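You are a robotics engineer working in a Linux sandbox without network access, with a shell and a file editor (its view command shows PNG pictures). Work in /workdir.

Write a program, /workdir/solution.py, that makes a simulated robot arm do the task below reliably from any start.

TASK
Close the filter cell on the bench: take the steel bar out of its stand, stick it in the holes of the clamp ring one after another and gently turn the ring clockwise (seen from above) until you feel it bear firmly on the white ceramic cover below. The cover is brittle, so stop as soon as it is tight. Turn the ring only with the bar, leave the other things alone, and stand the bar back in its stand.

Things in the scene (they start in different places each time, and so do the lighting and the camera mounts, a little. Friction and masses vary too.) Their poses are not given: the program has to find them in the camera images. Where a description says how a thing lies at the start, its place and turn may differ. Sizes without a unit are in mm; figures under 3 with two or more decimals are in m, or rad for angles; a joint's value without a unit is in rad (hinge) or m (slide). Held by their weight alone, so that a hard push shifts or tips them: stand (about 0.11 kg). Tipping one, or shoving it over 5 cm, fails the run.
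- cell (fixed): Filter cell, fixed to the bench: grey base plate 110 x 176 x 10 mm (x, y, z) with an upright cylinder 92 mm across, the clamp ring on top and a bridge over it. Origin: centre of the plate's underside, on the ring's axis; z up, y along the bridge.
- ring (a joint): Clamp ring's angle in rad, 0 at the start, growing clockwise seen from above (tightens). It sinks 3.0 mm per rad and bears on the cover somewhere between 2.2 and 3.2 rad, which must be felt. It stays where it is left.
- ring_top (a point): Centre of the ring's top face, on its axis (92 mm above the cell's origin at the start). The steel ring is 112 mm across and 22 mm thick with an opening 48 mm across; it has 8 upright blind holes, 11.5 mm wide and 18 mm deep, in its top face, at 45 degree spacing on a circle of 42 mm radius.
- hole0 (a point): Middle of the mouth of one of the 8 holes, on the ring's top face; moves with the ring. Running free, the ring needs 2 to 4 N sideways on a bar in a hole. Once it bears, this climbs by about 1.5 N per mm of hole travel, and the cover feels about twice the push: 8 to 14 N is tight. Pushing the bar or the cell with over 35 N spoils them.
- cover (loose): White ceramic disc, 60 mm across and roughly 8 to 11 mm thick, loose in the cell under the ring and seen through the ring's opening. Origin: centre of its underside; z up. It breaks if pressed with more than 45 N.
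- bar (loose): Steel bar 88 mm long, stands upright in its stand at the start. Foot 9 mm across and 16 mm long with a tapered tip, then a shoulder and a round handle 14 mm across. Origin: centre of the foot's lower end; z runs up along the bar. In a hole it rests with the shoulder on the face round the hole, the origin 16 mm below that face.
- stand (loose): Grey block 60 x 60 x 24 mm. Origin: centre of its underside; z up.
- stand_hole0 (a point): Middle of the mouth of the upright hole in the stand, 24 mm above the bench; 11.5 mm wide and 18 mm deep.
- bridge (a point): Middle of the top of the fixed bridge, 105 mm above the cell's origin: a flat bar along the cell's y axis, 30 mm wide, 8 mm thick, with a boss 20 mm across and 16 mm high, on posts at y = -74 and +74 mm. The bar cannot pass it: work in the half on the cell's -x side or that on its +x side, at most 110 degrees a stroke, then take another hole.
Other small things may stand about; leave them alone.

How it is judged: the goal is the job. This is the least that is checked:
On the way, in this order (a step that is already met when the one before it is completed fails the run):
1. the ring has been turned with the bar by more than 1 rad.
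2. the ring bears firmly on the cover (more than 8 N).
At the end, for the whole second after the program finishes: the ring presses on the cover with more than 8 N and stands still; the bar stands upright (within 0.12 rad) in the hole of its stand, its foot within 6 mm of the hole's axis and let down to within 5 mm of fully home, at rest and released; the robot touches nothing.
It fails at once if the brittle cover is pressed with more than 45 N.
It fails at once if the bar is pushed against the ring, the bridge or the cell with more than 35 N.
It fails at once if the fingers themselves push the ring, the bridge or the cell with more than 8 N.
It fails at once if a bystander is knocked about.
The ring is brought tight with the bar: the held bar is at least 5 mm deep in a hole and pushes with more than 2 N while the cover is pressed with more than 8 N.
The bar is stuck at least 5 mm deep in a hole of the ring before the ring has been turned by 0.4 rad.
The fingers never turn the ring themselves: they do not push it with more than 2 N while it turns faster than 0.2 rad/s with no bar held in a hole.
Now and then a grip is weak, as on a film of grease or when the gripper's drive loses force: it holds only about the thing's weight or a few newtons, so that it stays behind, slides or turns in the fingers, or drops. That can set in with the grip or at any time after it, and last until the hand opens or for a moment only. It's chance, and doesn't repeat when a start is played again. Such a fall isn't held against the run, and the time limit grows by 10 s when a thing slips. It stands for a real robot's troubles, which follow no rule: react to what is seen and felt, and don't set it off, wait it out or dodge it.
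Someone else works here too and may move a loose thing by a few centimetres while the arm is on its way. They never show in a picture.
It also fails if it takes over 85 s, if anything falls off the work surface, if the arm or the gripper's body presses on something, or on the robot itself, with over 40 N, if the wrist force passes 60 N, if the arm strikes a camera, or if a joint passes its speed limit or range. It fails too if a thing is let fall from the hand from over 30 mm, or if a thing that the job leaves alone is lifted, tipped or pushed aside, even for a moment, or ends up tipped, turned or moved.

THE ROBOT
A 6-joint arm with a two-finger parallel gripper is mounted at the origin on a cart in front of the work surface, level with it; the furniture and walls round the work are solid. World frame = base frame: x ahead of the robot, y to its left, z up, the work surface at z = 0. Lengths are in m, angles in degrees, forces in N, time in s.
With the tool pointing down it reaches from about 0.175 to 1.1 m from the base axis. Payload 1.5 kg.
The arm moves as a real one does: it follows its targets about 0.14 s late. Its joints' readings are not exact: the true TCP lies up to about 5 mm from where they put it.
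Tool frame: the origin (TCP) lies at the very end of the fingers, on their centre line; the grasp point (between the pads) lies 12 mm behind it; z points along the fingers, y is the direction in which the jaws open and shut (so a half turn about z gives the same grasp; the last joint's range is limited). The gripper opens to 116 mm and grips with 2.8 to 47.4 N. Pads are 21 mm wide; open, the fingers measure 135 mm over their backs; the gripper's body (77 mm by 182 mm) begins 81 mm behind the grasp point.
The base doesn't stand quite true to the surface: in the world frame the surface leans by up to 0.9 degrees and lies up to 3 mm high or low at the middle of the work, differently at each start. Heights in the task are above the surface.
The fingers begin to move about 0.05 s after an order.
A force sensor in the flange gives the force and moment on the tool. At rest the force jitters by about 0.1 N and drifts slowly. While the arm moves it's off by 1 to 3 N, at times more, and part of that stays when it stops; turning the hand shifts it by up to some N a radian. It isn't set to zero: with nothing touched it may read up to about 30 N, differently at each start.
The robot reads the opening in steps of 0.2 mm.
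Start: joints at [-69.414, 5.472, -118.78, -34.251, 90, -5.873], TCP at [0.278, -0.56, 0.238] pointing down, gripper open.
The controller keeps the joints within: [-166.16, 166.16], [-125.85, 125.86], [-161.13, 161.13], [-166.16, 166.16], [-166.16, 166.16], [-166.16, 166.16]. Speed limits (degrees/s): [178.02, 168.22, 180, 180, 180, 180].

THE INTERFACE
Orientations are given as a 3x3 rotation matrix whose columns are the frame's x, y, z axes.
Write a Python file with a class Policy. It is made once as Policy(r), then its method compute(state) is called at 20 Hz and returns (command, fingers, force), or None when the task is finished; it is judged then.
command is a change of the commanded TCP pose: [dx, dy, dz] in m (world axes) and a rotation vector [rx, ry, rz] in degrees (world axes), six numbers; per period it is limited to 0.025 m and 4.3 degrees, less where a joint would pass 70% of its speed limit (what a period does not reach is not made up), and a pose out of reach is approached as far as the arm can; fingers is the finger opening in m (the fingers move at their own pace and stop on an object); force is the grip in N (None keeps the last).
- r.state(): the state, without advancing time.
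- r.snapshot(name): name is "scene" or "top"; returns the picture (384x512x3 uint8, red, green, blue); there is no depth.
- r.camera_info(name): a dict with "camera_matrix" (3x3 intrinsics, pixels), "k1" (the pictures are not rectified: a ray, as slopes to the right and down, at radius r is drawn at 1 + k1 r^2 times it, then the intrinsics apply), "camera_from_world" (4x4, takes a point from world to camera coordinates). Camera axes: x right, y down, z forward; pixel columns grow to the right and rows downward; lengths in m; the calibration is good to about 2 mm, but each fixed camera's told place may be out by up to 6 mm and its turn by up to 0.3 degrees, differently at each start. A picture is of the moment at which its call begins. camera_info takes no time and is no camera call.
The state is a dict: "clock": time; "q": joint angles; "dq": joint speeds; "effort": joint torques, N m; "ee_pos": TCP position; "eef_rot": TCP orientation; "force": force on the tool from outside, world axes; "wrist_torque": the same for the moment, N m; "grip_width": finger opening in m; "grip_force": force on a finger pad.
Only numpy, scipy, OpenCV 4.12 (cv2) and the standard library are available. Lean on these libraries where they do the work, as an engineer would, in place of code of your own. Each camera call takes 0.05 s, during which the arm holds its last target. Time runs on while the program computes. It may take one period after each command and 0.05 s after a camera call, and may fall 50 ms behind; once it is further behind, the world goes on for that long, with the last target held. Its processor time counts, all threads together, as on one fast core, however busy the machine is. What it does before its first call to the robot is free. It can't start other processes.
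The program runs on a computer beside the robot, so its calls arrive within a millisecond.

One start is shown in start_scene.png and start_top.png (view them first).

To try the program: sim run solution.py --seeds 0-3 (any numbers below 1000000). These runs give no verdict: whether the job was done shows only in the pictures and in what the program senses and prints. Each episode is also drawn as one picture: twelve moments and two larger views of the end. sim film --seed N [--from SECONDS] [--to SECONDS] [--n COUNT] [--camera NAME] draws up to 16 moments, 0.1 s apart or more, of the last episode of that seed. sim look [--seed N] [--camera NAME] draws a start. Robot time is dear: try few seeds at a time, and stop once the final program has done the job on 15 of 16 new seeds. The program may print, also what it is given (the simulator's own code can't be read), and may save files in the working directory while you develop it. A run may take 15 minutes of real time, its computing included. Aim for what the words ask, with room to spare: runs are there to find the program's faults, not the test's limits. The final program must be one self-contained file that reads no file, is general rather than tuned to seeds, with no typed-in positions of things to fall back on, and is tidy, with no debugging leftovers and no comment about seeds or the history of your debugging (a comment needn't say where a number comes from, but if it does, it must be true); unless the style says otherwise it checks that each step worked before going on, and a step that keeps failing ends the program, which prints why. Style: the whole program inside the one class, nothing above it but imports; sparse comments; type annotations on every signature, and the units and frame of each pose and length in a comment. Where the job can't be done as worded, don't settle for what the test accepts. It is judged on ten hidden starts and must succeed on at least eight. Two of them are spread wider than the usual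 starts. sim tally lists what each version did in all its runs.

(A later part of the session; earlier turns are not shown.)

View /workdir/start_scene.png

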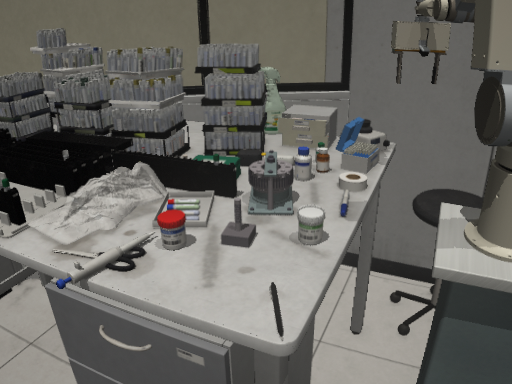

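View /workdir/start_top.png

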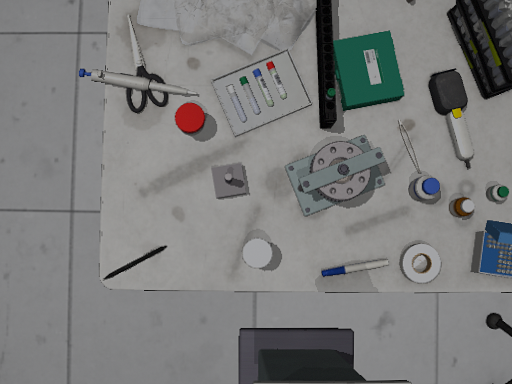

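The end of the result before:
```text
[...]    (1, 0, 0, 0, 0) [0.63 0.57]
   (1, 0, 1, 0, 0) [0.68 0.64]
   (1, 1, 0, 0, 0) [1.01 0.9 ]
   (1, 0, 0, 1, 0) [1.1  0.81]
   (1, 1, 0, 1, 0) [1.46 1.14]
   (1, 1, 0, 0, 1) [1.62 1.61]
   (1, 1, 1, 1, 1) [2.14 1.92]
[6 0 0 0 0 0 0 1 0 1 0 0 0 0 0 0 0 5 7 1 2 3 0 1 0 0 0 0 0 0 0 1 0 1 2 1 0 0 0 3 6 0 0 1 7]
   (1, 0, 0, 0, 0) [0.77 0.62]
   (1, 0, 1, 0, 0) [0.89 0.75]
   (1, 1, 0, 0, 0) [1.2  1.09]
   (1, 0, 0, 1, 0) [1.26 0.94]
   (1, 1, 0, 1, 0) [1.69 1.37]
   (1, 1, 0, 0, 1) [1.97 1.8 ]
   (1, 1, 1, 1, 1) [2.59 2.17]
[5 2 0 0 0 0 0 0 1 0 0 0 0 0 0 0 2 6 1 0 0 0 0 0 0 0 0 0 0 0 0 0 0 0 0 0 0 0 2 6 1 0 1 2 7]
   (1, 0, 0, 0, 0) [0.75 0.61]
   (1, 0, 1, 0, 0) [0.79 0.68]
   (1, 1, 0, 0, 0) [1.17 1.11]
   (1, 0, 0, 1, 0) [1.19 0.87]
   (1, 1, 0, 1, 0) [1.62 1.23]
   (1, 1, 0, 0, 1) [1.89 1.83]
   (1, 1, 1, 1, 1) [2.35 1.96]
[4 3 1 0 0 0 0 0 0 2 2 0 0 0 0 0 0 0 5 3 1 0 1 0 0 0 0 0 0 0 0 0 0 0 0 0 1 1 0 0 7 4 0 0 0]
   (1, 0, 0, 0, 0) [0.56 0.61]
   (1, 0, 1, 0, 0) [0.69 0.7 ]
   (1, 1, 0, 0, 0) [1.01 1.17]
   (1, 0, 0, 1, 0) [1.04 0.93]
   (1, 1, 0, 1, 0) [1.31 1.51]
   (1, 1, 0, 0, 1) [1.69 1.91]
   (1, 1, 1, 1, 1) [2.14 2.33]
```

```bash
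cd /workdir; cp solution.py dev/v3.py; cat > dev/src.py <<'E'
from collections import deque
from collections.abc import Generator, Sequence
from itertools import product
from typing import Any

import cv2
import numpy as np
from scipy.optimize import least_squares
from scipy.spatial.transform import Rotation


class Policy:
    """Closes the filter cell with the bar and stands the bar back.

    Unless noted, lengths are in m, angles in rad and forces in N, and every point, place (x, y) and
    height is in the world frame as the arm's joints report it. A pose is a 4x4 transform from a thing's
    frame to that frame, an attitude the tool's rotation matrix in it, a mouth the middle of a hole's rim.
    The steps are generators that yield one command per period. They raise LookupError when the bar has
    left the hand and RuntimeError to give up.
    """

    PERIOD = 0.05  # s
    CAMERAS = ("top", "scene")
    AREA = ((0.25, 0.85), (-0.3, 0.55))  # m, world x and y range searched in the top picture
    UP = np.array([0.0, 0.0, 1.0])

    # Solids are (shape, centre, half sizes), in mm in the thing's own frame. A "rim" is a bare circle;
    # a "screen" is a cylinder that only hides what lies behind it.
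    RING = [("round", (0, 0, 71), (56, 56, 21)), ("rim", (0, 0, 92), (24, 24, 0))]
    BRIDGE = [("box", (0, 0, 101), (15, 83, 4))]
    CELL = RING + BRIDGE + [
        ("box", (0, 0, 5), (55, 88, 5)), ("round", (0, 0, 30), (46, 46, 20)), ("round", (0, 0, 113), (10, 10, 8)),
        ("round", (0, 74, 53.5), (7, 7, 43.5)), ("round", (0, -74, 53.5), (7, 7, 43.5))]
    BLOCK = [("box", (0, 0, 12), (30, 30, 12))]
    EMPTY_STAND = BLOCK + [("rim", (0, 0, 24), (5.75, 5.75, 0))]
    FULL_STAND = BLOCK + [("round", (0, 0, 60), (7, 7, 36))]
    BAR = [("round", (0, 0, 52), (7, 7, 36)), ("round", (0, 0, 8), (4.5, 4.5, 8))]
    KNURL_ENDS = [("rim", (0, 0, 35.5), (4, 4, 0)), ("rim", (0, 0, 79.5), (4, 4, 0))]
    HAND_BODY = [("box", (0, 0, -154), (22, 90.5, 43)), ("screen", (0, 0, -247), (32, 32, 50))]
    # A lying bar's pose, m, in a frame on the bench under its middle.
    LYING = np.array([[0, 0, 1, -0.044], [0, 1, 0, 0], [-1, 0, 0, 0.007], [0, 0, 0, 1]])

    # Prior spread of the unknowns: each camera's shift (m) and turn (rad) in its own axes, the bench's
    # height (m) and lean (rad), the tool's lean (rad), and the things' world x, y (m) and yaw (rad).
    SPREAD = {"top": [0.005] * 3 + [0.003] * 3, "scene": [0.005] * 3 + [0.003] * 3, "bench": [0.003, 0.01, 0.01],
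              "hand": [0.002] * 2, "cell": [1.0] * 3, "stand": [1.0] * 3, "bar": [1.0] * 3}

    # Each joint's offset (m) and axis, in the frame of the link before it.
    LINKS = (((0, 0, 0.287), (0, 0, 1)), ((0, 0, 0), (0, 1, 0)), ((0, 0, 0.473), (0, -1, 0)),
             ((0, 0, 0.494), (0, 1, 0)), ((0, 0.064, 0.169), (0, 0, 1)), ((0, 0, 0), (0, -1, 0)))
    DEAD_BAND = np.array([0.0034, 0.0028, 0.004, 0.0042, 0, 0])  # rad of servo error spent on friction

    HOLE_CIRCLE = 0.042  # m, radius
    HOLE_SPACING = np.pi / 4
    STROKE_END = np.radians(49)  # to each side of the cell's -x axis
    RING_FACE = 0.092  # m above the bench, at the start
    STAND_FACE = 0.024  # m above the bench
    PITCH = 0.003  # m of sinking per rad
    FOOT = 0.016  # m, length of the bar's foot
    PLAY = 0.00125  # m, of the foot to each side in a hole
    GIVE = 0.00013  # m per N, sideways yield of the held bar
    LEVER = 0.25  # m, force sensor to the bar's foot
    TIGHT = 10.5  # N along the hole circle

    SEATED = 0.032  # m, TCP above a mouth with the held bar fully home
    APPROACH = 0.078  # m, TCP above a mouth, clear of a standing bar or of one that has slid 30 mm down
    TRAVEL_HEIGHT = 0.2  # m, world z of the TCP
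    ASIDE = np.array([0.42, -0.3, 0.22])  # m, world: TCP out of both cameras' view of the work
    PICK_TILT = np.radians(30)
    OPEN = 0.04  # m between the pads
    GRIP = 45.0  # N

    def __init__(self, r: Any) -> None:
        self.r = r
        self.info = {name: r.camera_info(name) for name in self.CAMERAS}
        self.world = {name: np.zeros(len(spread)) for name, spread in self.SPREAD.items()}
        self.first_look = self._look_both()
        self.state = r.state()
        self.recent = deque([self.state], maxlen=4)
        self.unloaded = []  # states in which the tool touched nothing
        self.moment_bias = np.zeros((10, 2))  # N m about the tool's x and y, linear in its attitude
        self.zero = self._readings(1)
        self.position, self.attitude = self.state["ee_pos"], self.state["eef_rot"]  # wanted TCP: m, world
        self.sent = self.position, self.attitude  # commanded TCP, with the friction boost
        self.heading, self.boost = np.zeros(6), np.zeros(6)  # per joint: -1 to 1, and rad
        self.opening = self.OPEN
        self.holding = self.slipping = self.tight = False
        self.turned = 0.0  # rad, clockwise
        self.phase = 0.0  # rad, where the hole in use lay at the start, clockwise from the cell's -x axis
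        self.ring_offset = np.zeros(3)  # m, world: holes as felt minus holes as seen
        self.job = self._job()

    def compute(self, state: dict) -> tuple[np.ndarray, float, float] | None:
        self.state = state
        self.recent.append(state)
        try:
            return next(self.job), self.opening, self.GRIP
        except StopIteration:
            print(f"Done at {state['clock']:.1f} s: the bar is seen in its stand.")
        except RuntimeError as reason:
            print(f"Stopped at {state['clock']:.1f} s: {reason}.")
        return None

    # ---- the job

    def _job(self) -> Generator:
        yield from self._survey()
        in_stand = True
        for _ in range(4):
            try:
                if in_stand:
                    yield from self._take_from_stand()
                if not self.tight:
                    yield from self._tighten()
                yield from self._put_back()
            except LookupError:
                print("The bar has left the hand.")
                yield from self._release()
            in_stand = yield from self._account_for_bar()
            if in_stand and self.tight:
                return
        raise RuntimeError("the bar keeps getting away")

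    def _survey(self) -> Generator:
        """Finds the things, then ties both cameras to the arm by showing them the hand."""
        top, scene = self.first_look
        self._find_cell(top)
        if not self._find_stand(top, scene, self.FULL_STAND, 7):
            raise RuntimeError("the stand with the bar is not to be seen")
        things = [("top", top, self.CELL, "cell"), ("top", top, self.FULL_STAND, "stand"),
                  ("scene", scene, self.FULL_STAND, "stand")]
        # Leaning outward, the hand shows its fingers to the top camera too.
        yield from self._move(np.array([0.5, self.world["cell"][1], self.TRAVEL_HEIGHT]), self._down(0, 0.55), 0.4)
        hands = yield from self._show_hand()
        yield from self._stand_back()
        hands += yield from self._show_hand()
        unknowns = ["top", "scene", "bench", "hand", "cell", "stand"]
        self._fit(things + hands, unknowns, (9, 0))
        self._fit(things + hands + [("scene", scene, self.CELL, "cell")], unknowns, (1, 0, 0))
        scores = [self._lock(camera, edges, solids, self._pose(tool), 0)[1] for camera, edges, solids, tool in hands]
        self._note("world", {k: (v * 1e3).round(1).tolist() for k, v in self.world.items()}, round(self.phase, 3), np.array(scores))
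        if np.mean(scores) < 0.4:
            raise RuntimeError("the cameras do not make out the hand")

    def _show_hand(self) -> Generator:
        """Returns sightings of the hand, made after a descent so that the joints' backlash lies as at work."""
        yield from self._move(self.position - self.UP * 0.03, self.attitude, 0.12)
        yield from self._settle()
        state = self.r.state()
        tool = self._frame(state["ee_pos"], Rotation.from_matrix(state["eef_rot"]).as_rotvec())
        offset = 500 * state["grip_width"] + 4.9  # mm, tool y of a finger's middle
        solids = self.HAND_BODY + [("box", (0, side * offset, -40), (10.5, 4.9, 40)) for side in (-1, 1)]
        return [(camera, self._look(camera), solids, tool) for camera in self.CAMERAS]

    # ---- the stand

    def _stand_attitude(self) -> np.ndarray:
        """Jaws along the scene camera's line of sight, in which that camera judges place worst."""
        sight = self._eye("scene")[:2] - self.world["stand"][:2]
        return self._down(np.arctan2(sight[1], sight[0]) - np.pi / 2)

    def _stand_back(self) -> Generator:
        """Stops beside the stand, where the hand hides it from neither camera."""
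        eye, stand = self._eye("top"), self.world["stand"][:2]
        apparent = stand - 0.11 * stand / np.linalg.norm(stand)
        place = apparent + (eye[:2] - apparent) * (self.TRAVEL_HEIGHT + 0.2) / eye[2]
        yield from self._rise()
        yield from self._move(np.append(place, self.TRAVEL_HEIGHT), self._stand_attitude(), 0.35)
        yield from self._settle()

    def _stand_aside(self) -> Generator:
        yield from self._move(self.ASIDE, self._down(0), 0.4)
        yield from self._settle()

    def _locate_stand(self, solids: list) -> Generator:
        """Looks for the stand afresh, since it may have been moved; returns its mouth."""
        if not self._find_stand(*self._look_both(), solids, 1):
            yield from self._stand_aside()
            if not self._find_stand(*self._look_both(), solids, 1):
                raise RuntimeError("the stand is no longer to be seen")
        return self._apply(self._pose("stand"), self.UP * self.STAND_FACE)

    def _hover_over_stand(self, solids: list) -> Generator:
        """Goes above the stand and checks that it is still there; returns its mouth."""
        previous = None
        for _ in range(4):
            mouth = yield from self._locate_stand(solids)
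            yield from self._move(np.append(mouth[:2], self.TRAVEL_HEIGHT - 0.03), self._stand_attitude(), 0.25)
            yield from self._move(mouth + self.UP * (self.APPROACH + 0.003), self.attitude, 0.2)
            yield from self._settle()
            shift, _ = self._lock("scene", self._look("scene"), solids, self._pose("stand"), 10)
            self._note("hover check", shift, mouth * 1e3)
            if np.abs(shift).max() <= 1 or (previous is not None and np.linalg.norm(mouth - previous) < 0.002):
                return mouth
            previous = mouth
            yield from self._stand_back()
        raise RuntimeError("the stand is never where it was last seen")

    def _take_from_stand(self) -> Generator:
        for _ in range(3):
            mouth = yield from self._hover_over_stand(self.FULL_STAND)
            if (yield from self._grip(mouth)):
                return
            yield from self._stand_back()
        raise RuntimeError("the bar cannot be gripped in its stand")

    def _put_back(self) -> Generator:
        for _ in range(3):
            yield from self._stand_back()
            mouth = yield from self._hover_over_stand(self.EMPTY_STAND)
            self._tare()
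            if (yield from self._seat(mouth, (0.003,))) is not None:
                yield from self._release()
                return
        raise RuntimeError("the bar does not go into its stand")

    # ---- the ring

    def _hole(self, angle: float) -> np.ndarray:
        """Mouth of a hole at this angle, clockwise from the cell's -x axis."""
        local = np.array([-self.HOLE_CIRCLE * np.cos(angle), self.HOLE_CIRCLE * np.sin(angle),
                          self.RING_FACE - self.PITCH * self.turned])  # m, cell frame
        return self._apply(self._pose("cell"), local) + self.ring_offset

    def _angle(self, point: np.ndarray) -> float:
        local = self._apply(np.linalg.inv(self._pose("cell")), point - self.ring_offset)  # m, cell frame
        return np.arctan2(local[1], -local[0])

    def _ring_attitude(self, angle: float) -> np.ndarray:
        """Jaws along the hole circle, so that the push goes through a pad and not through friction."""
        return self._down(self.world["cell"][2] - angle)

    def _choose_hole(self) -> float:
        """Takes the hole with the longest stroke ahead of it; returns its angle."""
        angle = (self.phase + self.turned + self.STROKE_END) % self.HOLE_SPACING - self.STROKE_END
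        self.phase = angle - self.turned
        return angle

    def _hover_over_hole(self) -> Generator:
        """Goes above the hole in use; returns its mouth."""
        angle = self.phase + self.turned
        mouth = self._hole(angle)
        yield from self._rise()
        yield from self._move(np.append(mouth[:2], self.TRAVEL_HEIGHT), self._ring_attitude(angle), 0.35)
        yield from self._move(mouth + self.UP * self.APPROACH, self.attitude, 0.15)
        yield from self._settle()
        return mouth

    def _tighten(self) -> Generator:
        self._choose_hole()
        yield from self._hover_over_hole()
        self._tare()
        yield from self._enter_hole()
        resisted_before = False
        for _ in range(8):
            push = yield from self._stroke()
            # Resistance before the ring can bear is believed only if another hole confirms it.
            resisted = push > self.TIGHT - 1 and not self.slipping
            self.tight = resisted and (self.turned > 2.0 or resisted_before)
            resisted_before = resisted
            self._note("stroke", round(push, 1), round(self.turned, 3), self.tight, self.slipping)
            mouth = yield from self._unload()
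            if not (yield from self._holds(mouth)):
                yield from self._regrip(mouth)
            if self.tight:
                print(f"The ring is tight: {push:.1f} N after {self.turned:.2f} rad.")
                yield from self._withdraw()
                return
            if self.turned > 3.9:
                break
            if resisted or self.phase + self.turned > self.STROKE_END - 0.25:
                yield from self._withdraw()
                yield from self._swing_back()
                yield from self._enter_hole()
        raise RuntimeError(f"the ring is not tight after {self.turned:.1f} rad")

    def _enter_hole(self) -> Generator:
        expected = self._hole(self.phase + self.turned)
        mouth = yield from self._seat(expected, (0.003, 0.006))
        if mouth is None:
            raise RuntimeError("the bar does not go into the ring's hole")
        self.ring_offset += (mouth - expected) * (0.7, 0.7, 1.0)
        if self.slipping:
            yield from self._regrip(mouth)

    def _push(self, count: int) -> float:
        """Clockwise force of the bar on the ring."""
        return self._side_force(count) @ np.cross(self.state["eef_rot"][:, 0], self.UP)

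    def _stroke(self) -> Generator:
        """Turns the ring up to the bridge or until it is tight; returns the push it ends with."""
        angle = self.phase + self.turned
        speed = shift = 0.0  # m/s along the hole circle, m outward from it
        rest = 0  # periods
        while rest < 7 and not self.slipping:
            push, outward = self._push(2), -self.state["eef_rot"][:, 0]
            if push > 1.0:
                slack = (self.PLAY + self.GIVE * push) / self.HOLE_CIRCLE
                self.turned = self._angle(self.state["ee_pos"]) - slack - self.phase
            if push > self.TIGHT or angle >= self.STROKE_END or (rest and push > self.TIGHT - 0.8):
                speed, rest = 0.0, rest + 1
            else:
                wanted = (self.TIGHT + 1.5 - push) * (0.004 if self.turned < 1.9 else 0.0016)
                speed, rest = min(wanted, speed + 0.005, 0.03), 0
            angle = min(angle + speed * self.PERIOD / self.HOLE_CIRCLE, self.STROKE_END)
            shift = np.clip(0.98 * shift + 0.00003 * self._side_force(2) @ outward, -0.004, 0.004)
            position = self._hole(angle) + outward * shift + self.UP * (self.SEATED + 0.002)
            yield from self._step(position, self._ring_attitude(angle))
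        return self._push(4)

    def _unload(self) -> Generator:
        """Backs the bar off the hole's wall; returns the hole's mouth."""
        angle = self.phase + self.turned
        mouth = self._hole(angle)
        mouth[:2] = self._hole_axis(mouth[:2], 1.0)
        yield from self._step(np.append(mouth[:2], self.position[2]), self._ring_attitude(angle))
        yield from self._wait(0.4)
        if np.linalg.norm(self._side_force(4)) < 1.0:
            self.zero[2] = self._readings(4)[2]
        return mouth

    def _withdraw(self) -> Generator:
        place = start = self.position[:2]
        for height in np.linspace(self.position[2], self._hole(0)[2] + self.SEATED + self.FOOT + 0.007, 14):
            place = self._hole_axis(place, 0.3).clip(start - 0.004, start + 0.004)
            yield from self._step(np.append(place, height), self.attitude)
        yield from self._wait(0.2)

    def _swing_back(self) -> Generator:
        """Follows the hole circle back to the next hole, or stops at one that a slipped bar catches in."""
        start, phase, height = self.phase + self.turned, self.phase, self.position[2]
        end = self._choose_hole()
        states = []
        for share in self._ramp(abs(start - end) / 1.3):
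            angle = start + share * (end - start)
            yield from self._step(np.append(self._hole(angle)[:2], height), self._ring_attitude(angle))
            states.append(self.state)
            if np.linalg.norm(self._side_force(2)) > 1.6:
                passed = round((start - self._angle(self.state["ee_pos"])) / self.HOLE_SPACING)
                self.phase = phase - passed * self.HOLE_SPACING
                yield from self._settle()
                if np.linalg.norm(self._side_force(2)) > 1.0:
                    axis = self._hole_axis(self.state["ee_pos"][:2], 1.0)
                    self.turned = self._angle(np.append(axis, height)) - self.phase
                self._note("CAUGHT", passed, self.turned)
                angle = self.phase + self.turned
                yield from self._move(np.append(self._hole(angle)[:2], height), self._ring_attitude(angle), 0.02)
                return
        yield from self._settle()
        self.unloaded += states
        self._tare()

    # ---- the bar in a hole

    def _hole_axis(self, guess: np.ndarray, trust: float) -> np.ndarray:
        """Corrects the place of a hole's axis by the wall that the foot leans on, if any."""
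        force = self._side_force(1)[:2]
        size = np.linalg.norm(force)
        if size < 0.5 or self._lift_force(1) > 2 * size:
            return guess
        return guess + trust * (self.state["ee_pos"][:2] + force / size * (self.PLAY + self.GIVE * size) - guess)

    def _lower(self, mouth: np.ndarray) -> Generator:
        """Lets the bar down until it stands on something, then takes the load off it.

        Returns the place it was guided to, the TCP's height over the seated one (None if nothing was
        felt) and the side force at the touch.
        """
        home = mouth[2] + self.SEATED
        place, trim = mouth[:2], np.zeros(2)
        while True:
            side = np.linalg.norm(self._side_force(1))
            friction = min(0.6 * side, 6.0)
            weak_touch = self.slipping and self._lift_force(4) > 1.5 + friction
            if weak_touch or self._lift_force(1) > 3.5 + friction or side > 14:
                break
            if self.state["ee_pos"][2] < home - 0.004:
                yield from self._step(np.append(place, home), self.attitude)
                return place, None, np.zeros(3)
            place = self._hole_axis(place, 0.3).clip(mouth[:2] - 0.006, mouth[:2] + 0.006)
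            trim += 0.06 * (place - self.state["ee_pos"][:2]).clip(-0.001, 0.001)
            speed = 0.006 if self.position[2] < home + 0.001 else 0.014  # m/s
            yield from self._step(np.append(place + trim, self.position[2] - speed * self.PERIOD), self.attitude)
        reached, force = self.state["ee_pos"][2], self._side_force(2)
        self._note("contact", (self.state["ee_pos"] - (*mouth[:2], home)) * 1e3, "place", (place - mouth[:2]) * 1e3, force, round(self._lift_force(1), 1))
        yield from self._step(np.append(place, reached + 0.002), self.attitude)
        yield from self._wait(0.25)
        return place, reached - home, force

    def _walled_in(self) -> Generator:
        """Feels to both sides along the jaws; returns whether the foot meets the walls of a hole."""
        middle = self.position
        for direction in (self.attitude[:, 1], -self.attitude[:, 1]):
            for reach in np.arange(0, 0.0065, 0.0004):
                yield from self._step(middle + reach * direction, self.attitude)
                wall = -self._side_force(2) @ direction > 0.35
                if wall:
                    break
            yield from self._step(middle, self.attitude)
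            yield from self._wait(0.2)
            self._note("wall", wall)
            if not wall:
                return False
        return True

    def _seat(self, mouth: np.ndarray, radii: Sequence[float]) -> Generator:
        """Sticks the held bar in the hole, trying circles of these radii round mouth if it misses.

        Returns the mouth as felt, or None.
        """
        pattern = deque((radius * np.cos(angle), radius * np.sin(angle), 0) for radius in radii
                        for angle in np.linspace(0, 2 * np.pi, round(radius / 0.0005), endpoint=False))
        aim, hints = mouth, 0
        previous = face = np.inf  # m, excess height at the last touch and with the tip beside the hole
        while True:
            place, excess, force = yield from self._lower(aim)
            if excess is not None and abs(excess) < 0.0035 and not self.slipping:
                return np.append(place, mouth[2] + excess)
            # A bar that has slid in the fingers stops at an odd height even though it is in the hole.
            if excess is None or self.slipping or (abs(excess - previous) < 0.001 and abs(excess - face) > 0.004):
                if (yield from self._walled_in()):
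                    self.slipping = True
                    return np.append(place, mouth[2])
                if excess is None:
                    return None
                face = excess
            if hints < 3 and excess < face - 0.0007:  # on its taper the tip is pushed towards the hole
                hints += 1
                aim = np.append(place + 0.0015 * force[:2] / max(np.linalg.norm(force), 0.5), mouth[2])
            elif pattern:
                aim, hints = mouth + pattern.popleft(), 0
                yield from self._step(self.position + self.UP * 0.002, self.attitude)
            else:
                return None
            previous = excess
            yield from self._move(np.append(aim[:2], self.position[2]), self.attitude, 0.03)

    def _holds(self, mouth: np.ndarray) -> Generator:
        """Leans on the seated bar; returns whether it stays put in the fingers."""
        if self.slipping:
            return False
        _, excess, _ = yield from self._lower(mouth)
        return excess is not None and abs(excess) < 0.003 and not self.slipping

    def _release(self) -> Generator:
        self.holding = self.slipping = False
        self.opening = self.OPEN
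        yield from self._wait(0.4)

    def _close(self) -> Generator:
        """Shuts the fingers; returns whether the handle is between them."""
        self.opening = 0.0
        yield from self._wait(0.5)
        self.holding = 0.011 < self.state["grip_width"] < 0.016
        yield from self._wait(self.PERIOD)
        self._note("gripped", self.state["grip_width"], round(self.state["grip_force"]), self._side_force(2))
        return self.holding

    def _grip(self, mouth: np.ndarray) -> Generator:
        """Takes the bar that stands in this hole from above; returns whether it is firmly held."""
        for _ in range(4):
            yield from self._move(mouth + self.UP * self.SEATED, self.attitude, 0.1)
            yield from self._settle()
            self._tare()
            found = yield from self._close()
            if found and (yield from self._holds(mouth)):
                return True
            yield from self._release()
            if not found:
                break
            print("The grip is weak; gripping again.")
        return False

    def _regrip(self, mouth: np.ndarray) -> Generator:
        print("The bar slips; gripping it again in its hole.")
        yield from self._release()
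        if not (yield from self._grip(mouth)):
            raise LookupError

    # ---- a bar that is not in the hand

    def _account_for_bar(self) -> Generator:
        """Ends with the bar seen in its stand (returns True) or held in a hole of the ring (False)."""
        for _ in range(3):
            yield from self._stand_back()
            if self._bar_in_stand(*self._look_both()):
                return True
            yield from self._stand_aside()
            top, scene = self._look_both()
            if self._bar_in_stand(top, scene):
                return True
            first = self._choose_hole()
            standing = [self._standing_score(top, scene, self._hole(first + k * self.HOLE_SPACING)) for k in range(3)]
            self._note("ring scores", np.array(standing))
            if self._find_lying_bar(top, scene) > max(0.55, *standing):
                yield from self._stand_bar_up()
            elif max(standing) > 0.55:
                self.phase += np.argmax(standing) * self.HOLE_SPACING
                mouth = yield from self._hover_over_hole()
                if (yield from self._grip(mouth)):
                    return False
            else:
                raise RuntimeError("the bar is not to be seen in a hole or on the open bench")
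        raise RuntimeError("the fallen bar cannot be taken up")

    def _stand_bar_up(self) -> Generator:
        """Picks the lying bar up with the hand leaning one way and puts it in the stand leaning the other."""
        try:
            foot = yield from self._pick_lying_bar()
            yield from self._stand_back()
            mouth = yield from self._locate_stand(self.EMPTY_STAND)
            attitude = self._down(np.arctan2(mouth[1], mouth[0]), self.PICK_TILT - np.pi / 2)
            seated = mouth - self.UP * self.FOOT - attitude @ foot  # TCP with the bar fully home
            yield from self._move(np.append(seated[:2], self.TRAVEL_HEIGHT - 0.03), attitude, 0.2)
            yield from self._move(seated + self.UP * (self.FOOT + 0.012), attitude, 0.15)
            yield from self._settle()
            self._tare()
            if (yield from self._seat(seated - self.UP * self.SEATED, (0.003, 0.006))) is None:
                raise RuntimeError("the fallen bar does not go into its stand")
        except LookupError:
            print("The fallen bar is not held.")
        yield from self._release()

    def _pick_lying_bar(self) -> Generator:
        """Lifts the bar off the bench; returns its foot's end, m, in the tool frame."""
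        pose = self._pose("bar")
        point = self._apply(pose, self.UP * 0.058)  # on the handle's axis
        bearing = np.arctan2(point[1], point[0])
        twist = np.angle(-complex(*pose[:2, 2]) * np.exp(-1j * bearing)).clip(-2.75, 2.75)  # last joint's range
        above = np.append(point[:2], self.TRAVEL_HEIGHT)
        self.opening = 0.03
        yield from self._move(above, self._down(np.clip(bearing + twist, -2.5, 2.5)), 0.4)
        yield from self._move(point + self.UP * 0.1, self._down(bearing + twist, self.PICK_TILT), 0.2)
        yield from self._move(point + self.UP * 0.015, self.attitude, 0.1)
        yield from self._settle()
        self._tare()
        while self._lift_force(1) < 4 and self.state["ee_pos"][2] > point[2] - 0.008:
            yield from self._step(self.position - self.UP * 0.012 * self.PERIOD, self.attitude)
        axis_height = self.state["ee_pos"][2] + 0.0018  # the fingers' lower corners are on the bench
        self._note("bench", axis_height - point[2])
        yield from self._move(np.append(point[:2], axis_height - 0.0008), self.attitude, 0.1)
        yield from self._settle()
        if axis_height > point[2] + 0.007 or not (yield from self._close()) or self.slipping:
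            raise LookupError
        foot = (np.append(pose[:2, 3], axis_height) - self.state["ee_pos"]) @ self.attitude
        yield from self._rise()
        yield from self._move(above, self._down(bearing + twist / 2), 0.4)
        return foot

    # ---- motion and touch

    @staticmethod
    def _down(yaw: float, tilt: float = 0.0) -> np.ndarray:
        """Tool pointing down with its x axis at this world yaw, the fingers swung by tilt towards that axis."""
        return Rotation.from_euler("ZY", (yaw, -tilt)).as_matrix() @ np.diag([1.0, -1.0, -1.0])

    def _jacobian(self) -> np.ndarray:
        """World shift (m) and turn (rad) of the TCP per rad of each joint."""
        frame, columns = np.eye(4), []
        for (offset, axis), angle in zip(self.LINKS, np.radians(self.state["q"])):
            frame = frame @ self._frame(offset, angle * np.array(axis))
            direction = frame[:3, :3] @ axis
            columns.append(np.append(np.cross(direction, self.state["ee_pos"] - frame[:3, 3]), direction))
        return np.transpose(columns)

    def _step(self, position: np.ndarray, attitude: np.ndarray) -> Generator:
        """Commands one period and watches the grip.

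        A joint that reverses gets a boost across its friction, which fades as the servo's integrator
        takes over. That integrator pauses during fast motion and firm contact.
        """
        jacobian = self._jacobian()
        turn = Rotation.from_matrix(attitude @ self.attitude.T).as_rotvec()
        joints = np.linalg.solve(jacobian, np.append(position - self.position, turn))
        force = np.linalg.norm(self._side_force(1) + self.UP * self._lift_force(1))
        if np.abs(joints).max() < 0.27 * self.PERIOD and force < 5.5:
            self.boost *= np.exp(-4 * self.PERIOD)
        heading = np.clip(self.heading + joints / 0.0003, -1, 1)
        self.boost += self.DEAD_BAND * (heading - self.heading)
        self.heading, self.position, self.attitude = heading, position, attitude
        extra, before = jacobian @ self.boost, self.sent
        self.sent = position + extra[:3], Rotation.from_rotvec(extra[3:]).as_matrix() @ attitude
        degrees = Rotation.from_matrix(self.sent[1] @ before[1].T).as_rotvec(degrees=True)
        yield np.append(self.sent[0] - before[0], degrees)
        if self.state["ee_pos"][2] > self.TRAVEL_HEIGHT - 0.04:
            self.unloaded.append(self.state)
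        if self.holding:
            self.slipping |= self.state["grip_force"] < 0.85 * self.GRIP
            if self.state["grip_width"] < 0.008:
                raise LookupError

    def _wait(self, seconds: float) -> Generator:
        for _ in range(round(seconds / self.PERIOD)):
            yield from self._step(self.position, self.attitude)

    def _ramp(self, seconds: float) -> np.ndarray:
        """Shares, one per period, of a smooth move that would take this long at its top speed."""
        periods = int(np.pi / 2 * max(seconds, 0.1) / self.PERIOD) + 1
        return (1 - np.cos(np.linspace(0, np.pi, periods + 1)[1:])) / 2

    def _move(self, position: np.ndarray, attitude: np.ndarray, speed: float) -> Generator:
        """Straight move of the TCP at up to speed (m/s), slower where a joint could not keep up."""
        origin, start = self.position, self.attitude
        shift, turn = position - origin, Rotation.from_matrix(attitude @ start.T).as_rotvec()
        done = 0.0
        for goal in self._ramp(max(np.linalg.norm(shift) / speed, np.linalg.norm(turn) / 1.3)):
            joints = np.linalg.solve(self._jacobian(), np.append(shift, turn) * (goal - done))
            for share in np.linspace(done, goal, int(np.abs(joints).max() / 0.07) + 2)[1:]:
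                yield from self._step(origin + share * shift, Rotation.from_rotvec(share * turn).as_matrix() @ start)
            done = goal

    def _rise(self) -> Generator:
        if self.position[2] < self.TRAVEL_HEIGHT - 0.035:
            yield from self._move(np.append(self.position[:2], self.TRAVEL_HEIGHT), self.attitude, 0.2)

    def _settle(self) -> Generator:
        yield from self._wait(0.25)
        for _ in range(12):
            if np.linalg.norm(self.recent[-1]["ee_pos"] - self.recent[-3]["ee_pos"]) < 0.0003:
                break
            yield from self._wait(self.PERIOD)

    @staticmethod
    def _moment_terms(states: list) -> tuple[np.ndarray, np.ndarray]:
        """The terms of the bias model and the moments read (N m, tool x and y), one row per state."""
        return (np.array([(10, *state["eef_rot"].flat) for state in states]),
                np.array([(state["wrist_torque"] @ state["eef_rot"])[:2] for state in states]))

    def _readings(self, count: int) -> np.ndarray:
        """Moments about the tool's x and y (N m) and upward force, averaged over the last periods."""
        states = list(self.recent)[-count:]
        terms, moments = self._moment_terms(states)
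        return np.append((moments - terms @ self.moment_bias).mean(0), np.mean([s["force"][2] for s in states]))

    def _tare(self) -> None:
        """Zeroes the sensor and refits how its moments shift as the hand turns."""
        terms, moments = self._moment_terms(self.unloaded)
        self.moment_bias = np.linalg.solve(terms.T @ terms + 0.1 * np.eye(10), terms.T @ moments)
        self.zero = self._readings(4)

    def _side_force(self, count: int) -> np.ndarray:
        """World force on the bar's foot, from the moment, which is far steadier than the force reading."""
        about_x, about_y, _ = self._readings(count) - self.zero
        if self.attitude[2, 2] > -0.99:  # with the hand leaning, an upward force shows in this moment too
            about_y = 0.0
        return self.state["eef_rot"] @ (about_y, -about_x, 0) / self.LEVER

    def _lift_force(self, count: int) -> float:
        return (self._readings(count) - self.zero)[2]

    # ---- finding things; top and scene are the edge pictures from _look, scores run from 0 to 1

    def _find_cell(self, top: np.ndarray) -> None:
        centre = self._candidates(top, self.RING, np.eye(4), self.RING_FACE, [0.0], 1)[0]
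        spots = [centre + (0, 0, yaw) for yaw in np.radians(np.arange(-90, 90, 3))]
        scores = [self._lock("top", top, self.BRIDGE, self._on_bench(spot), 1)[1] for spot in spots]
        self.world["cell"] = spots[np.argmax(scores)]
        self._fit([("top", top, self.CELL, "cell")], ["cell"], (1, 0, 0))
        if self._lock("top", top, self.CELL, self._pose("cell"), 0)[1] < 0.45:
            raise RuntimeError("the cell is not to be seen")
        self.phase = -self._hole_phase(top)

    def _hole_phase(self, top: np.ndarray) -> float:
        """Anticlockwise turn of the holes in the cell's frame: the one at which they look most alike."""
        phases = np.radians(np.arange(-22.5, 22.5, 0.25))
        holes = phases[:, None] + self.HOLE_SPACING * np.array([-1, 0, 1, 3, 4, 5])
        patch = [complex(x, y) / 1e3 for x, y in product(range(-7, 8), repeat=2) if x * x + y * y <= 50 and (x + y) % 2]
        flat = self.HOLE_CIRCLE * np.exp(1j * holes).reshape(-1, 1) + patch
        local = np.dstack([flat.real, flat.imag, np.full(flat.shape, self.RING_FACE)])  # m, cell frame
        sampled = self._sample(top, self._project("top", self._apply(self._pose("cell"), local)))
        sampled = sampled.reshape(*holes.shape, -1) * (np.abs(np.cos(holes)) > 0.55)[..., None]  # clear of the bridge
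        return phases[((sampled.sum(1) ** 2).sum(1) - (sampled ** 2).sum((1, 2))).argmax()]

    def _find_stand(self, top: np.ndarray, scene: np.ndarray, solids: list, doubt: int) -> bool:
        """doubt: pixels by which the scene camera may disagree with the top one."""
        spots = self._candidates(top, self.BLOCK, np.eye(4), self.STAND_FACE, np.radians(np.arange(0, 90, 7.5)), 12)
        scores = [np.mean([self._lock("top", top, solids, pose, 1)[1], self._lock("top", top, solids[-1:], pose, 1)[1],
                           self._lock("scene", scene, solids, pose, doubt)[1]]) for pose in map(self._on_bench, spots)]
        self._note("stand scores", np.sort(scores)[::-1][:2])
        if max(scores) < 0.56:
            return False
        self.world["stand"] = spots[np.argmax(scores)]
        sightings = [("top", top, solids, "stand")] + ([("scene", scene, solids, "stand")] if doubt <= 1 else [])
        self._fit(sightings, ["stand"], (1, 0, 0))
        return True

    def _bar_score(self, top: np.ndarray, scene: np.ndarray, pose: np.ndarray) -> float:
        return np.mean([self._lock(camera, edges, self.BAR[:1], pose, 1)[1]
                        for camera, edges in zip(self.CAMERAS, (top, scene))])

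    def _standing_score(self, top: np.ndarray, scene: np.ndarray, mouth: np.ndarray) -> float:
        return self._bar_score(top, scene, self._frame(mouth - self.UP * self.FOOT, (0, 0, 0)))

    def _bar_in_stand(self, top: np.ndarray, scene: np.ndarray) -> bool:
        self._find_stand(top, scene, self.BLOCK, 1)
        mouth = self._apply(self._pose("stand"), self.UP * self.STAND_FACE)
        self._note("bar in stand", self._standing_score(top, scene, mouth))
        return self._standing_score(top, scene, mouth) > 0.62

    def _find_lying_bar(self, top: np.ndarray, scene: np.ndarray) -> float:
        """Looks for the bar among the edges that were not there at the start; returns its score."""
        top, scene = (now * (np.linalg.norm(now - then, axis=2) > 0.6 * np.linalg.norm(now, axis=2))[..., None]
                      for now, then in zip((top, scene), self.first_look))
        spots = self._candidates(top, self.BAR, self.LYING, 0.007, np.radians(np.arange(0, 180, 7.5)), 4)
        scores = [self._bar_score(top, scene, self._on_bench(spot) @ self.LYING) for spot in spots]
        self.world["bar"] = spots[np.argmax(scores)]
        self._fit([("top", top, self.BAR, "bar")], ["bar"], (1, 0))
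        # The knurled band tells the head from the foot.
        x, y, yaw = self.world["bar"]
        spots = [np.array([x + slide * np.cos(yaw), y + slide * np.sin(yaw), yaw + flip])
                 for slide, flip in product(np.arange(-0.021, 0.022, 0.0015), (0, np.pi))]
        scores = [sum(self._lock("top", top, solids, self._on_bench(spot) @ self.LYING, 0)[1]
                      for solids in (self.BAR, self.KNURL_ENDS)) for spot in spots]
        self.world["bar"] = spots[np.argmax(scores)]
        self._fit([("top", top, self.BAR, "bar")], ["bar"], (0, 0))
        self._note("lying", np.reshape(scores, (-1, 2)).max(0), self.world["bar"] * 1e3, self._bar_score(top, scene, self._pose("bar")))
        return self._bar_score(top, scene, self._pose("bar"))

    # ---- geometry and edge matching; a spot is a thing's world x, y (m) and yaw (rad) on the bench

    @staticmethod
    def _frame(origin: Sequence[float], rotvec: Sequence[float]) -> np.ndarray:
        frame = np.eye(4)
        frame[:3, :3] = cv2.Rodrigues(np.array(rotvec, float))[0]
        frame[:3, 3] = origin
        return frame

    @staticmethod
    def _apply(frame: np.ndarray, points: np.ndarray) -> np.ndarray:
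        return points @ frame[:3, :3].T + frame[:3, 3]

    def _view(self, camera: str) -> np.ndarray:
        """Corrected transform from the world to the camera's frame, m."""
        error = self.world[camera]
        return self._frame(error[:3], error[3:]) @ self.info[camera]["camera_from_world"]

    def _eye(self, camera: str) -> np.ndarray:
        return np.linalg.inv(self._view(camera))[:3, 3]

    def _on_bench(self, spot: np.ndarray) -> np.ndarray:
        height, lean_x, lean_y = self.world["bench"]
        middle = np.append(np.mean(self.AREA, 1), 0)
        bench = self._frame(middle + self.UP * height, (lean_x, lean_y, 0))
        return bench @ self._frame(np.append(spot[:2], 0) - middle, self.UP * spot[2])

    def _pose(self, thing: str | np.ndarray) -> np.ndarray:
        """Estimated pose of a named thing, or of the hand given the tool's reported pose."""
        if isinstance(thing, np.ndarray):
            return thing @ self._frame((0, 0, 0), (*self.world["hand"], 0))
        return self._on_bench(self.world[thing]) @ (self.LYING if thing == "bar" else np.eye(4))

    def _project(self, camera: str, points: np.ndarray) -> np.ndarray:
        """Pixels of world points."""
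        seen = self._apply(self._view(camera), points)
        slope = seen[..., :2] / seen[..., 2:]
        slope = slope * (1 + self.info[camera]["k1"] * (slope ** 2).sum(-1, keepdims=True))
        matrix = self.info[camera]["camera_matrix"]
        return slope * np.diag(matrix)[:2] + matrix[:2, 2]

    @staticmethod
    def _edge_points(solids: list, eye: np.ndarray) -> tuple[np.ndarray, np.ndarray]:
        """Points on the solids' edges and the tangents there; mm in the thing's frame, as is eye."""
        points, tangents, lines = [], [], []
        for shape, centre, half in solids:
            centre, half = np.array(centre, float), np.array(half, float)
            if shape == "box":
                corners = centre + half * list(product((-1, 1), repeat=3))
                lines += [(corners[i], corners[i + bit]) for i in range(8) for bit in (1, 2, 4) if not i & bit]
            elif shape != "screen":
                angle = np.linspace(0, 2 * np.pi, max(12, int(1.6 * half[0])), endpoint=False)
                spokes = np.c_[np.cos(angle), np.sin(angle), np.zeros_like(angle)]
                for end in {-half[2], half[2]}:
                    points.append(centre + half[0] * spokes + (0, 0, end))
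                    tangents.append(np.cross((0, 0, 1), spokes))
            if shape == "round":
                side = np.cross(eye - centre, (0, 0, 1))
                side *= half[0] / np.linalg.norm(side)
                lines += [(edge - (0, 0, half[2]), edge + (0, 0, half[2])) for edge in (centre + side, centre - side)]
        for start, end in lines:
            length = np.linalg.norm(end - start)
            count = max(1, int(length / 4))
            points.append(np.linspace(start, end, count + 2)[1:-1])
            tangents.append(np.tile((end - start) / length, (count, 1)))
        return np.vstack(points), np.vstack(tangents)

    @staticmethod
    def _visible(solids: list, eye: np.ndarray, points: np.ndarray) -> np.ndarray:
        """Which points no solid hides from eye; mm in the thing's frame."""
        ray = eye - points + 1e-9
        visible = np.ones(len(points), bool)
        for shape, centre, half in solids:
            if shape == "rim":
                continue
            start, half = points - centre, np.array(half) - 0.15
            near, far = np.sort([(-half - start) / ray, (half - start) / ray], axis=0)
            if shape != "box":
                a, b = (ray[:, :2] ** 2).sum(1), (ray * start)[:, :2].sum(1)
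                root = np.sqrt(np.maximum(b * b - a * ((start[:, :2] ** 2).sum(1) - half[0] ** 2), 0))
                near[:, :2], far[:, :2] = ((-b - root) / a)[:, None], ((-b + root) / a)[:, None]
            visible &= np.maximum(near.max(1), 0) >= far.min(1)
        return visible

    def _outline(self, camera: str, solids: list, pose: np.ndarray) -> tuple[np.ndarray, np.ndarray, np.ndarray]:
        """Visible edge points (m, thing's frame), their pixels and the edges' normals in the picture."""
        eye = 1e3 * self._apply(np.linalg.inv(pose), self._eye(camera))
        points, tangents = self._edge_points(solids, eye)
        visible = self._visible(solids, eye, points)
        points, tangents = points[visible] / 1e3, tangents[visible] / 1e3
        pixels = self._project(camera, self._apply(pose, points))
        along = self._project(camera, self._apply(pose, points + tangents)) - pixels
        length = np.linalg.norm(along, axis=1)
        keep = length > 0.4 * length.max()
        return points[keep], pixels[keep], along[keep, ::-1] * (1, -1) / length[keep, None]

    def _look(self, camera: str) -> np.ndarray:
        """Edge picture: the colours' slopes to the right, then downward, relative to the brightness nearby."""
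        picture = self.r.snapshot(camera).astype(np.float32)
        level = cv2.blur(picture.mean(2), (15, 15))[..., None] + 25
        return np.dstack([cv2.Scharr(picture, -1, *order, scale=1 / 32) / level for order in ((1, 0), (0, 1))])

    def _look_both(self) -> tuple[np.ndarray, np.ndarray]:
        return self._look("top"), self._look("scene")

    @staticmethod
    def _sample(picture: np.ndarray, pixels: np.ndarray) -> np.ndarray:
        return cv2.remap(picture, pixels.astype(np.float32), None, cv2.INTER_LINEAR)

    def _contrast(self, edges: np.ndarray, pixels: np.ndarray, normals: np.ndarray) -> np.ndarray:
        """Strength of an edge with each row's normal at that row's pixels."""
        gx, gy = np.dsplit(self._sample(edges, pixels), 2)
        nx, ny = normals.astype(np.float32).T[:, :, None, None]
        across, along = (np.sqrt(np.einsum("ijk,ijk->ij", g, g)) for g in (gx * nx + gy * ny, gx * ny - gy * nx))
        return np.maximum(across - 0.7 * along, 0)

    def _lock(self, camera: str, edges: np.ndarray, solids: list, pose: np.ndarray,
              reach: int) -> tuple[np.ndarray, float]:
        """The shift within reach (pixels) at which the outline fits the picture best, and its score."""
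        _, pixels, normals = self._outline(camera, solids, pose)
        skip = 1 + len(pixels) // 250
        shifts = np.array(list(product(range(-reach, reach + 1), repeat=2)))
        contrast = self._contrast(edges, pixels[::skip, None] + shifts, normals[::skip])
        scores = (contrast / (contrast + 0.04)).mean(0)
        return shifts[scores.argmax()], scores.max()

    def _match(self, camera: str, edges: np.ndarray, solids: list, pose: np.ndarray,
               reach: int) -> tuple[np.ndarray, np.ndarray, np.ndarray]:
        """Edge points (m, thing's frame), the pixels they are seen at, and normals scaled by trust."""
        points, pixels, normals = self._outline(camera, solids, pose)
        if reach:
            pixels = pixels + self._lock(camera, edges, solids, pose, reach)[0]
        steps = np.arange(-2.5, 2.6, 0.25)  # pixels
        contrast = self._contrast(edges, pixels[:, None] + steps[:, None] * normals[:, None], normals)
        contrast = cv2.GaussianBlur(contrast, (5, 1), 1.5)
        left, middle, right = contrast[:, :-2], contrast[:, 1:-1], contrast[:, 2:]
        trust = middle / (middle + 0.04) * (middle >= np.maximum(left, right))
        best = np.arange(len(points)), (trust * np.exp(-(steps[1:-1] / 1.5) ** 2)).argmax(1)
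        offsets = steps[1:-1] + 0.125 * ((right - left) / np.maximum(2 * middle - left - right, 1e-6)).clip(-1, 1)
        return points, pixels + offsets[best][:, None] * normals, normals * trust[best][:, None]

    def _fit(self, sightings: list, unknowns: list[str], reaches: Sequence[int]) -> None:
        """Fits the unknowns to sightings (camera, edges, solids, thing), one round per search reach (pixels)."""
        spread = np.concatenate([self.SPREAD[name] for name in unknowns])
        cuts = np.cumsum([len(self.SPREAD[name]) for name in unknowns])[:-1]

        def misses(values: np.ndarray) -> np.ndarray:
            self.world.update(zip(unknowns, np.split(values.copy(), cuts)))
            return np.concatenate([
                ((self._project(camera, self._apply(self._pose(thing), points)) - targets) * normals).sum(1)
                for (camera, _, _, thing), (points, targets, normals) in zip(sightings, matches)])

        def errors(values: np.ndarray) -> np.ndarray:
            return np.append(misses(values) * weights, values / spread)

        for reach in reaches:
            matches = [self._match(camera, edges, solids, self._pose(thing), reach)
                       for camera, edges, solids, thing in sightings]
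            start = np.concatenate([self.world[name] for name in unknowns])
            weights = 0.4 if reach else 0.4 / np.hypot(1, misses(start) / 0.4)  # per pixel, less for outliers
            solution = least_squares(errors, start, method="lm", ftol=0.05).x
            self.world.update(zip(unknowns, np.split(solution, cuts)))

    def _candidates(self, top: np.ndarray, solids: list, lay: np.ndarray, height: float, yaws: Sequence[float],
                    count: int) -> list[np.ndarray]:
        """The spots where the top picture most resembles the solids, posed by lay, whose edges lie at height."""
        gx, gy = np.dsplit(top, 2)
        size = np.sqrt((gx * gx + gy * gy).sum(2)) + 1e-6
        field = np.dstack([(gx * gx - gy * gy).sum(2), (2 * gx * gy).sum(2)]) / (size * (size + 0.03))[..., None]
        pitch, eye = 0.002, self._eye("top")  # m, of the search grid
        axes = [np.arange(*span, pitch) for span in self.AREA]
        grid = np.stack(np.meshgrid(*axes, [height], indexing="ij"), -1)[:, :, 0]
        field = self._sample(field, self._project("top", grid))
        scores = []
        for yaw in yaws:
            pose = self._frame((eye[0], eye[1], 0), self.UP * yaw) @ lay
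            points, _, normals = self._outline("top", solids, pose)
            cells = np.round((self._apply(pose, points) - eye)[:, :2] / pitch).astype(int)
            half = np.abs(cells).max()
            kernel = np.zeros((2, 2 * half + 1, 2 * half + 1), np.float32)
            nx, ny = normals.T
            kernel[:, cells[:, 0] + half, cells[:, 1] + half] = nx * nx - ny * ny, 2 * nx * ny
            scores.append(sum(cv2.filter2D(field[..., k], -1, kernel[k], borderType=cv2.BORDER_CONSTANT)
                              for k in (0, 1)) / len(cells))
        best, turn = np.max(scores, 0), np.argmax(scores, 0)
        peaks = np.argwhere(best == cv2.dilate(best, np.ones((9, 9))))
        peaks = peaks[np.argsort(-best[tuple(peaks.T)])[:count]]
        return [np.array([*grid[i, j, :2], yaws[turn[i, j]]]) for i, j in peaks]
E
cat > dev/go.sh <<'E'
#!/bin/bash
cd /workdir; grep -v "self._note(" dev/src.py > solution.py; cat dev/src.py dev/wrap.txt $2 > dev/logged.py; sim run dev/logged.py --seeds $1
E
cat > dev/f1.txt <<'E'

_L=Policy
class Policy(_L):
    # stand believed 3 cm off at the first try of each approach; bar left behind in the first withdrawal; ring pushed again after it is tight
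    seen=(); loose=0; nw=0; again=False
    def _locate_stand(s,solids):
        m=yield from _L._locate_stand(s,solids)
        if id(solids) not in s.seen:
            s.seen+=(id(solids),); d=np.array([.02,-.022,0]) if len(s.seen)==1 else np.array([.012,-.025,0])
            s.world['stand']=s.world['stand']+d; m=m+d; print('inject move')
        return m
    def _withdraw(s):
        s.nw+=1
        if s.nw==1: s.opening=.015; print('inject slide'); yield from s._wait(.2)
        yield from _L._withdraw(s)
        if s.nw==1: s.opening=0; yield from s._wait(.2); s.slipping=False
        if s.tight and not s.again:
            s.again=True; yield from s._settle(); s._tare(); yield from s._enter_hole(); t=s.turned; p=yield from s._stroke(); print('AGAIN',p,t,s.turned)
            yield from s._unload(); yield from _L._withdraw(s)
E
cat > dev/f2.txt <<'E'

_L=Policy
class Policy(_L):
    # bar left behind in the ring once it is tight
    once=False
    def _withdraw(s):
        if s.tight and not s.once:
            s.once=True; s.opening=.016; print('inject stay'); yield from s._wait(.2)
            yield from _L._withdraw(s); yield from s._rise(); s.opening=0; yield from s._wait(.3)
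        else: yield from _L._withdraw(s)
E
sed -i '/if s.tight or (s.dropped/,+1d' dev/drop.txt
(dev/go.sh 17,18 dev/f1.txt; dev/go.sh 19 dev/f2.txt; dev/go.sh 9,20 dev/drop.txt) | grep -v "picture"
```

```text
seed 17: ran (1.4 s)
  peaks (forces smoothed over 0.04 s; joint_speed as a share of its limit): {'wrist_N': 0.03, 'joint_speed': 0.0}
  printed:
    /workdir/dev/logged.py:777: RuntimeWarning: divide by zero encountered in scalar divide
      side *= half[0] / np.linalg.norm(side)
    /workdir/dev/logged.py:777: RuntimeWarning: invalid value encountered in multiply
      side *= half[0] / np.linalg.norm(side)
    Traceback (most recent call last):
      File "/workdir/dev/logged.py", line 925, in compute
        try: c=_Base.compute(s,st)
               ~~~~~~~~~~~~~^^^^^^
      File "/workdir/dev/logged.py", line 97, in compute
        return next(self.job), self.opening, self.GRIP
               ~~~~^^^^^^^^^^
      File "/workdir/dev/logged.py", line 107, in _job
        yield from self._survey()
      File "/workdir/dev/logged.py", line 127, in _survey
        self._find_cell(top)
        ~~~~~~~~~~~~~~~^^^^^
      File "/workdir/dev/logged.py", line 654, in _find_cell
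        centre = self._candidates(top, self.RING, np.eye(4), self.RING_FACE, [0.0], 1)[0]
                 ~~~~~~~~~~~~~~~~^^^^^^^^^^^^^^^^^^^^^^^^^^^^^^^^^^^^^^^^^^^^^^^^^^^^^
      File "/workdir/dev/logged.py", line 895, in _candidates
        points, _, normals = self._outline("top", solids, pose)
                             ~~~~~~~~~~~~~^^^^^^^^^^^^^^^^^^^^^
      File "/workdir/dev/logged.py", line 806, in _outline
        points, tangents = self._edge_points(solids, eye)
                           ~~~~~~~~~~~~~~~~~^^^^^^^^^^^^^
      File "/workdir/dev/logged.py", line 781, in _edge_points
        count = max(1, int(length / 4))
                       ~~~^^^^^^^^^^^^
    ValueError: cannot convert float NaN to integer
    
    data/r_1799217328036444987.pkl
seed 18: ran (1.4 s)
  peaks (forces smoothed over 0.04 s; joint_speed as a share of its limit): {'wrist_N': 0.03, 'joint_speed': 0.0}
  printed:
    /workdir/dev/logged.py:777: RuntimeWarning: divide by zero encountered in scalar divide
      side *= half[0] / np.linalg.norm(side)
    /workdir/dev/logged.py:777: RuntimeWarning: invalid value encountered in multiply
      side *= half[0] / np.linalg.norm(side)
    Traceback (most recent call last):
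      File "/workdir/dev/logged.py", line 925, in compute
        try: c=_Base.compute(s,st)
               ~~~~~~~~~~~~~^^^^^^
      File "/workdir/dev/logged.py", line 97, in compute
        return next(self.job), self.opening, self.GRIP
               ~~~~^^^^^^^^^^
      File "/workdir/dev/logged.py", line 107, in _job
        yield from self._survey()
      File "/workdir/dev/logged.py", line 127, in _survey
        self._find_cell(top)
        ~~~~~~~~~~~~~~~^^^^^
      File "/workdir/dev/logged.py", line 654, in _find_cell
        centre = self._candidates(top, self.RING, np.eye(4), self.RING_FACE, [0.0], 1)[0]
                 ~~~~~~~~~~~~~~~~^^^^^^^^^^^^^^^^^^^^^^^^^^^^^^^^^^^^^^^^^^^^^^^^^^^^^
      File "/workdir/dev/logged.py", line 895, in _candidates
        points, _, normals = self._outline("top", solids, pose)
                             ~~~~~~~~~~~~~^^^^^^^^^^^^^^^^^^^^^
      File "/workdir/dev/logged.py", line 806, in _outline
        points, tangents = self._edge_points(solids, eye)
                           ~~~~~~~~~~~~~~~~~^^^^^^^^^^^^^
      File "/workdir/dev/logged.py", line 781, in _edge_points
        count = max(1, int(length / 4))
                       ~~~^^^^^^^^^^^^
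    ValueError: cannot convert float NaN to integer
    
    data/r_1799217327898427156.pkl
2 run
seed 19: ran (1.4 s)
  peaks (forces smoothed over 0.04 s; joint_speed as a share of its limit): {'wrist_N': 0.02, 'joint_speed': 0.0}
  printed:
    /workdir/dev/logged.py:777: RuntimeWarning: divide by zero encountered in scalar divide
      side *= half[0] / np.linalg.norm(side)
    /workdir/dev/logged.py:777: RuntimeWarning: invalid value encountered in multiply
      side *= half[0] / np.linalg.norm(side)
    Traceback (most recent call last):
      File "/workdir/dev/logged.py", line 925, in compute
        try: c=_Base.compute(s,st)
               ~~~~~~~~~~~~~^^^^^^
      File "/workdir/dev/logged.py", line 97, in compute
        return next(self.job), self.opening, self.GRIP
               ~~~~^^^^^^^^^^
      File "/workdir/dev/logged.py", line 107, in _job
        yield from self._survey()
      File "/workdir/dev/logged.py", line 127, in _survey
        self._find_cell(top)
        ~~~~~~~~~~~~~~~^^^^^
      File "/workdir/dev/logged.py", line 654, in _find_cell
        centre = self._candidates(top, self.RING, np.eye(4), self.RING_FACE, [0.0], 1)[0]
                 ~~~~~~~~~~~~~~~~^^^^^^^^^^^^^^^^^^^^^^^^^^^^^^^^^^^^^^^^^^^^^^^^^^^^^
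      File "/workdir/dev/logged.py", line 895, in _candidates
        points, _, normals = self._outline("top", solids, pose)
                             ~~~~~~~~~~~~~^^^^^^^^^^^^^^^^^^^^^
      File "/workdir/dev/logged.py", line 806, in _outline
        points, tangents = self._edge_points(solids, eye)
                           ~~~~~~~~~~~~~~~~~^^^^^^^^^^^^^
      File "/workdir/dev/logged.py", line 781, in _edge_points
        count = max(1, int(length / 4))
                       ~~~^^^^^^^^^^^^
    ValueError: cannot convert float NaN to integer
    
    data/r_1799217331466555036.pkl
1 run
seed 9: ran (1.4 s)
  peaks (forces smoothed over 0.04 s; joint_speed as a share of its limit): {'wrist_N': 0.04, 'joint_speed': 0.0}
  printed:
    /workdir/dev/logged.py:777: RuntimeWarning: divide by zero encountered in scalar divide
      side *= half[0] / np.linalg.norm(side)
    /workdir/dev/logged.py:777: RuntimeWarning: invalid value encountered in multiply
      side *= half[0] / np.linalg.norm(side)
    Traceback (most recent call last):
      File "/workdir/dev/logged.py", line 925, in compute
        try: c=_Base.compute(s,st)
               ~~~~~~~~~~~~~^^^^^^
      File "/workdir/dev/logged.py", line 97, in compute
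        return next(self.job), self.opening, self.GRIP
               ~~~~^^^^^^^^^^
      File "/workdir/dev/logged.py", line 107, in _job
        yield from self._survey()
      File "/workdir/dev/logged.py", line 127, in _survey
        self._find_cell(top)
        ~~~~~~~~~~~~~~~^^^^^
      File "/workdir/dev/logged.py", line 654, in _find_cell
        centre = self._candidates(top, self.RING, np.eye(4), self.RING_FACE, [0.0], 1)[0]
                 ~~~~~~~~~~~~~~~~^^^^^^^^^^^^^^^^^^^^^^^^^^^^^^^^^^^^^^^^^^^^^^^^^^^^^
      File "/workdir/dev/logged.py", line 895, in _candidates
        points, _, normals = self._outline("top", solids, pose)
                             ~~~~~~~~~~~~~^^^^^^^^^^^^^^^^^^^^^
      File "/workdir/dev/logged.py", line 806, in _outline
        points, tangents = self._edge_points(solids, eye)
                           ~~~~~~~~~~~~~~~~~^^^^^^^^^^^^^
      File "/workdir/dev/logged.py", line 781, in _edge_points
        count = max(1, int(length / 4))
                       ~~~^^^^^^^^^^^^
    ValueError: cannot convert float NaN to integer
    
    data/r_1799217333855691107.pkl
seed 20: ran (1.4 s)
  peaks (forces smoothed over 0.04 s; joint_speed as a share of its limit): {'wrist_N': 0.02, 'joint_speed': 0.0}
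  printed:
    /workdir/dev/logged.py:777: RuntimeWarning: divide by zero encountered in scalar divide
      side *= half[0] / np.linalg.norm(side)
    /workdir/dev/logged.py:777: RuntimeWarning: invalid value encountered in multiply
      side *= half[0] / np.linalg.norm(side)
    Traceback (most recent call last):
      File "/workdir/dev/logged.py", line 925, in compute
        try: c=_Base.compute(s,st)
               ~~~~~~~~~~~~~^^^^^^
      File "/workdir/dev/logged.py", line 97, in compute
        return next(self.job), self.opening, self.GRIP
               ~~~~^^^^^^^^^^
      File "/workdir/dev/logged.py", line 107, in _job
        yield from self._survey()
      File "/workdir/dev/logged.py", line 127, in _survey
        self._find_cell(top)
        ~~~~~~~~~~~~~~~^^^^^
      File "/workdir/dev/logged.py", line 654, in _find_cell
        centre = self._candidates(top, self.RING, np.eye(4), self.RING_FACE, [0.0], 1)[0]
                 ~~~~~~~~~~~~~~~~^^^^^^^^^^^^^^^^^^^^^^^^^^^^^^^^^^^^^^^^^^^^^^^^^^^^^
      File "/workdir/dev/logged.py", line 895, in _candidates
        points, _, normals = self._outline("top", solids, pose)
                             ~~~~~~~~~~~~~^^^^^^^^^^^^^^^^^^^^^
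      File "/workdir/dev/logged.py", line 806, in _outline
        points, tangents = self._edge_points(solids, eye)
                           ~~~~~~~~~~~~~~~~~^^^^^^^^^^^^^
      File "/workdir/dev/logged.py", line 781, in _edge_points
        count = max(1, int(length / 4))
                       ~~~^^^^^^^^^^^^
    ValueError: cannot convert float NaN to integer
    
    data/r_1799217336270622373.pkl
2 run
```

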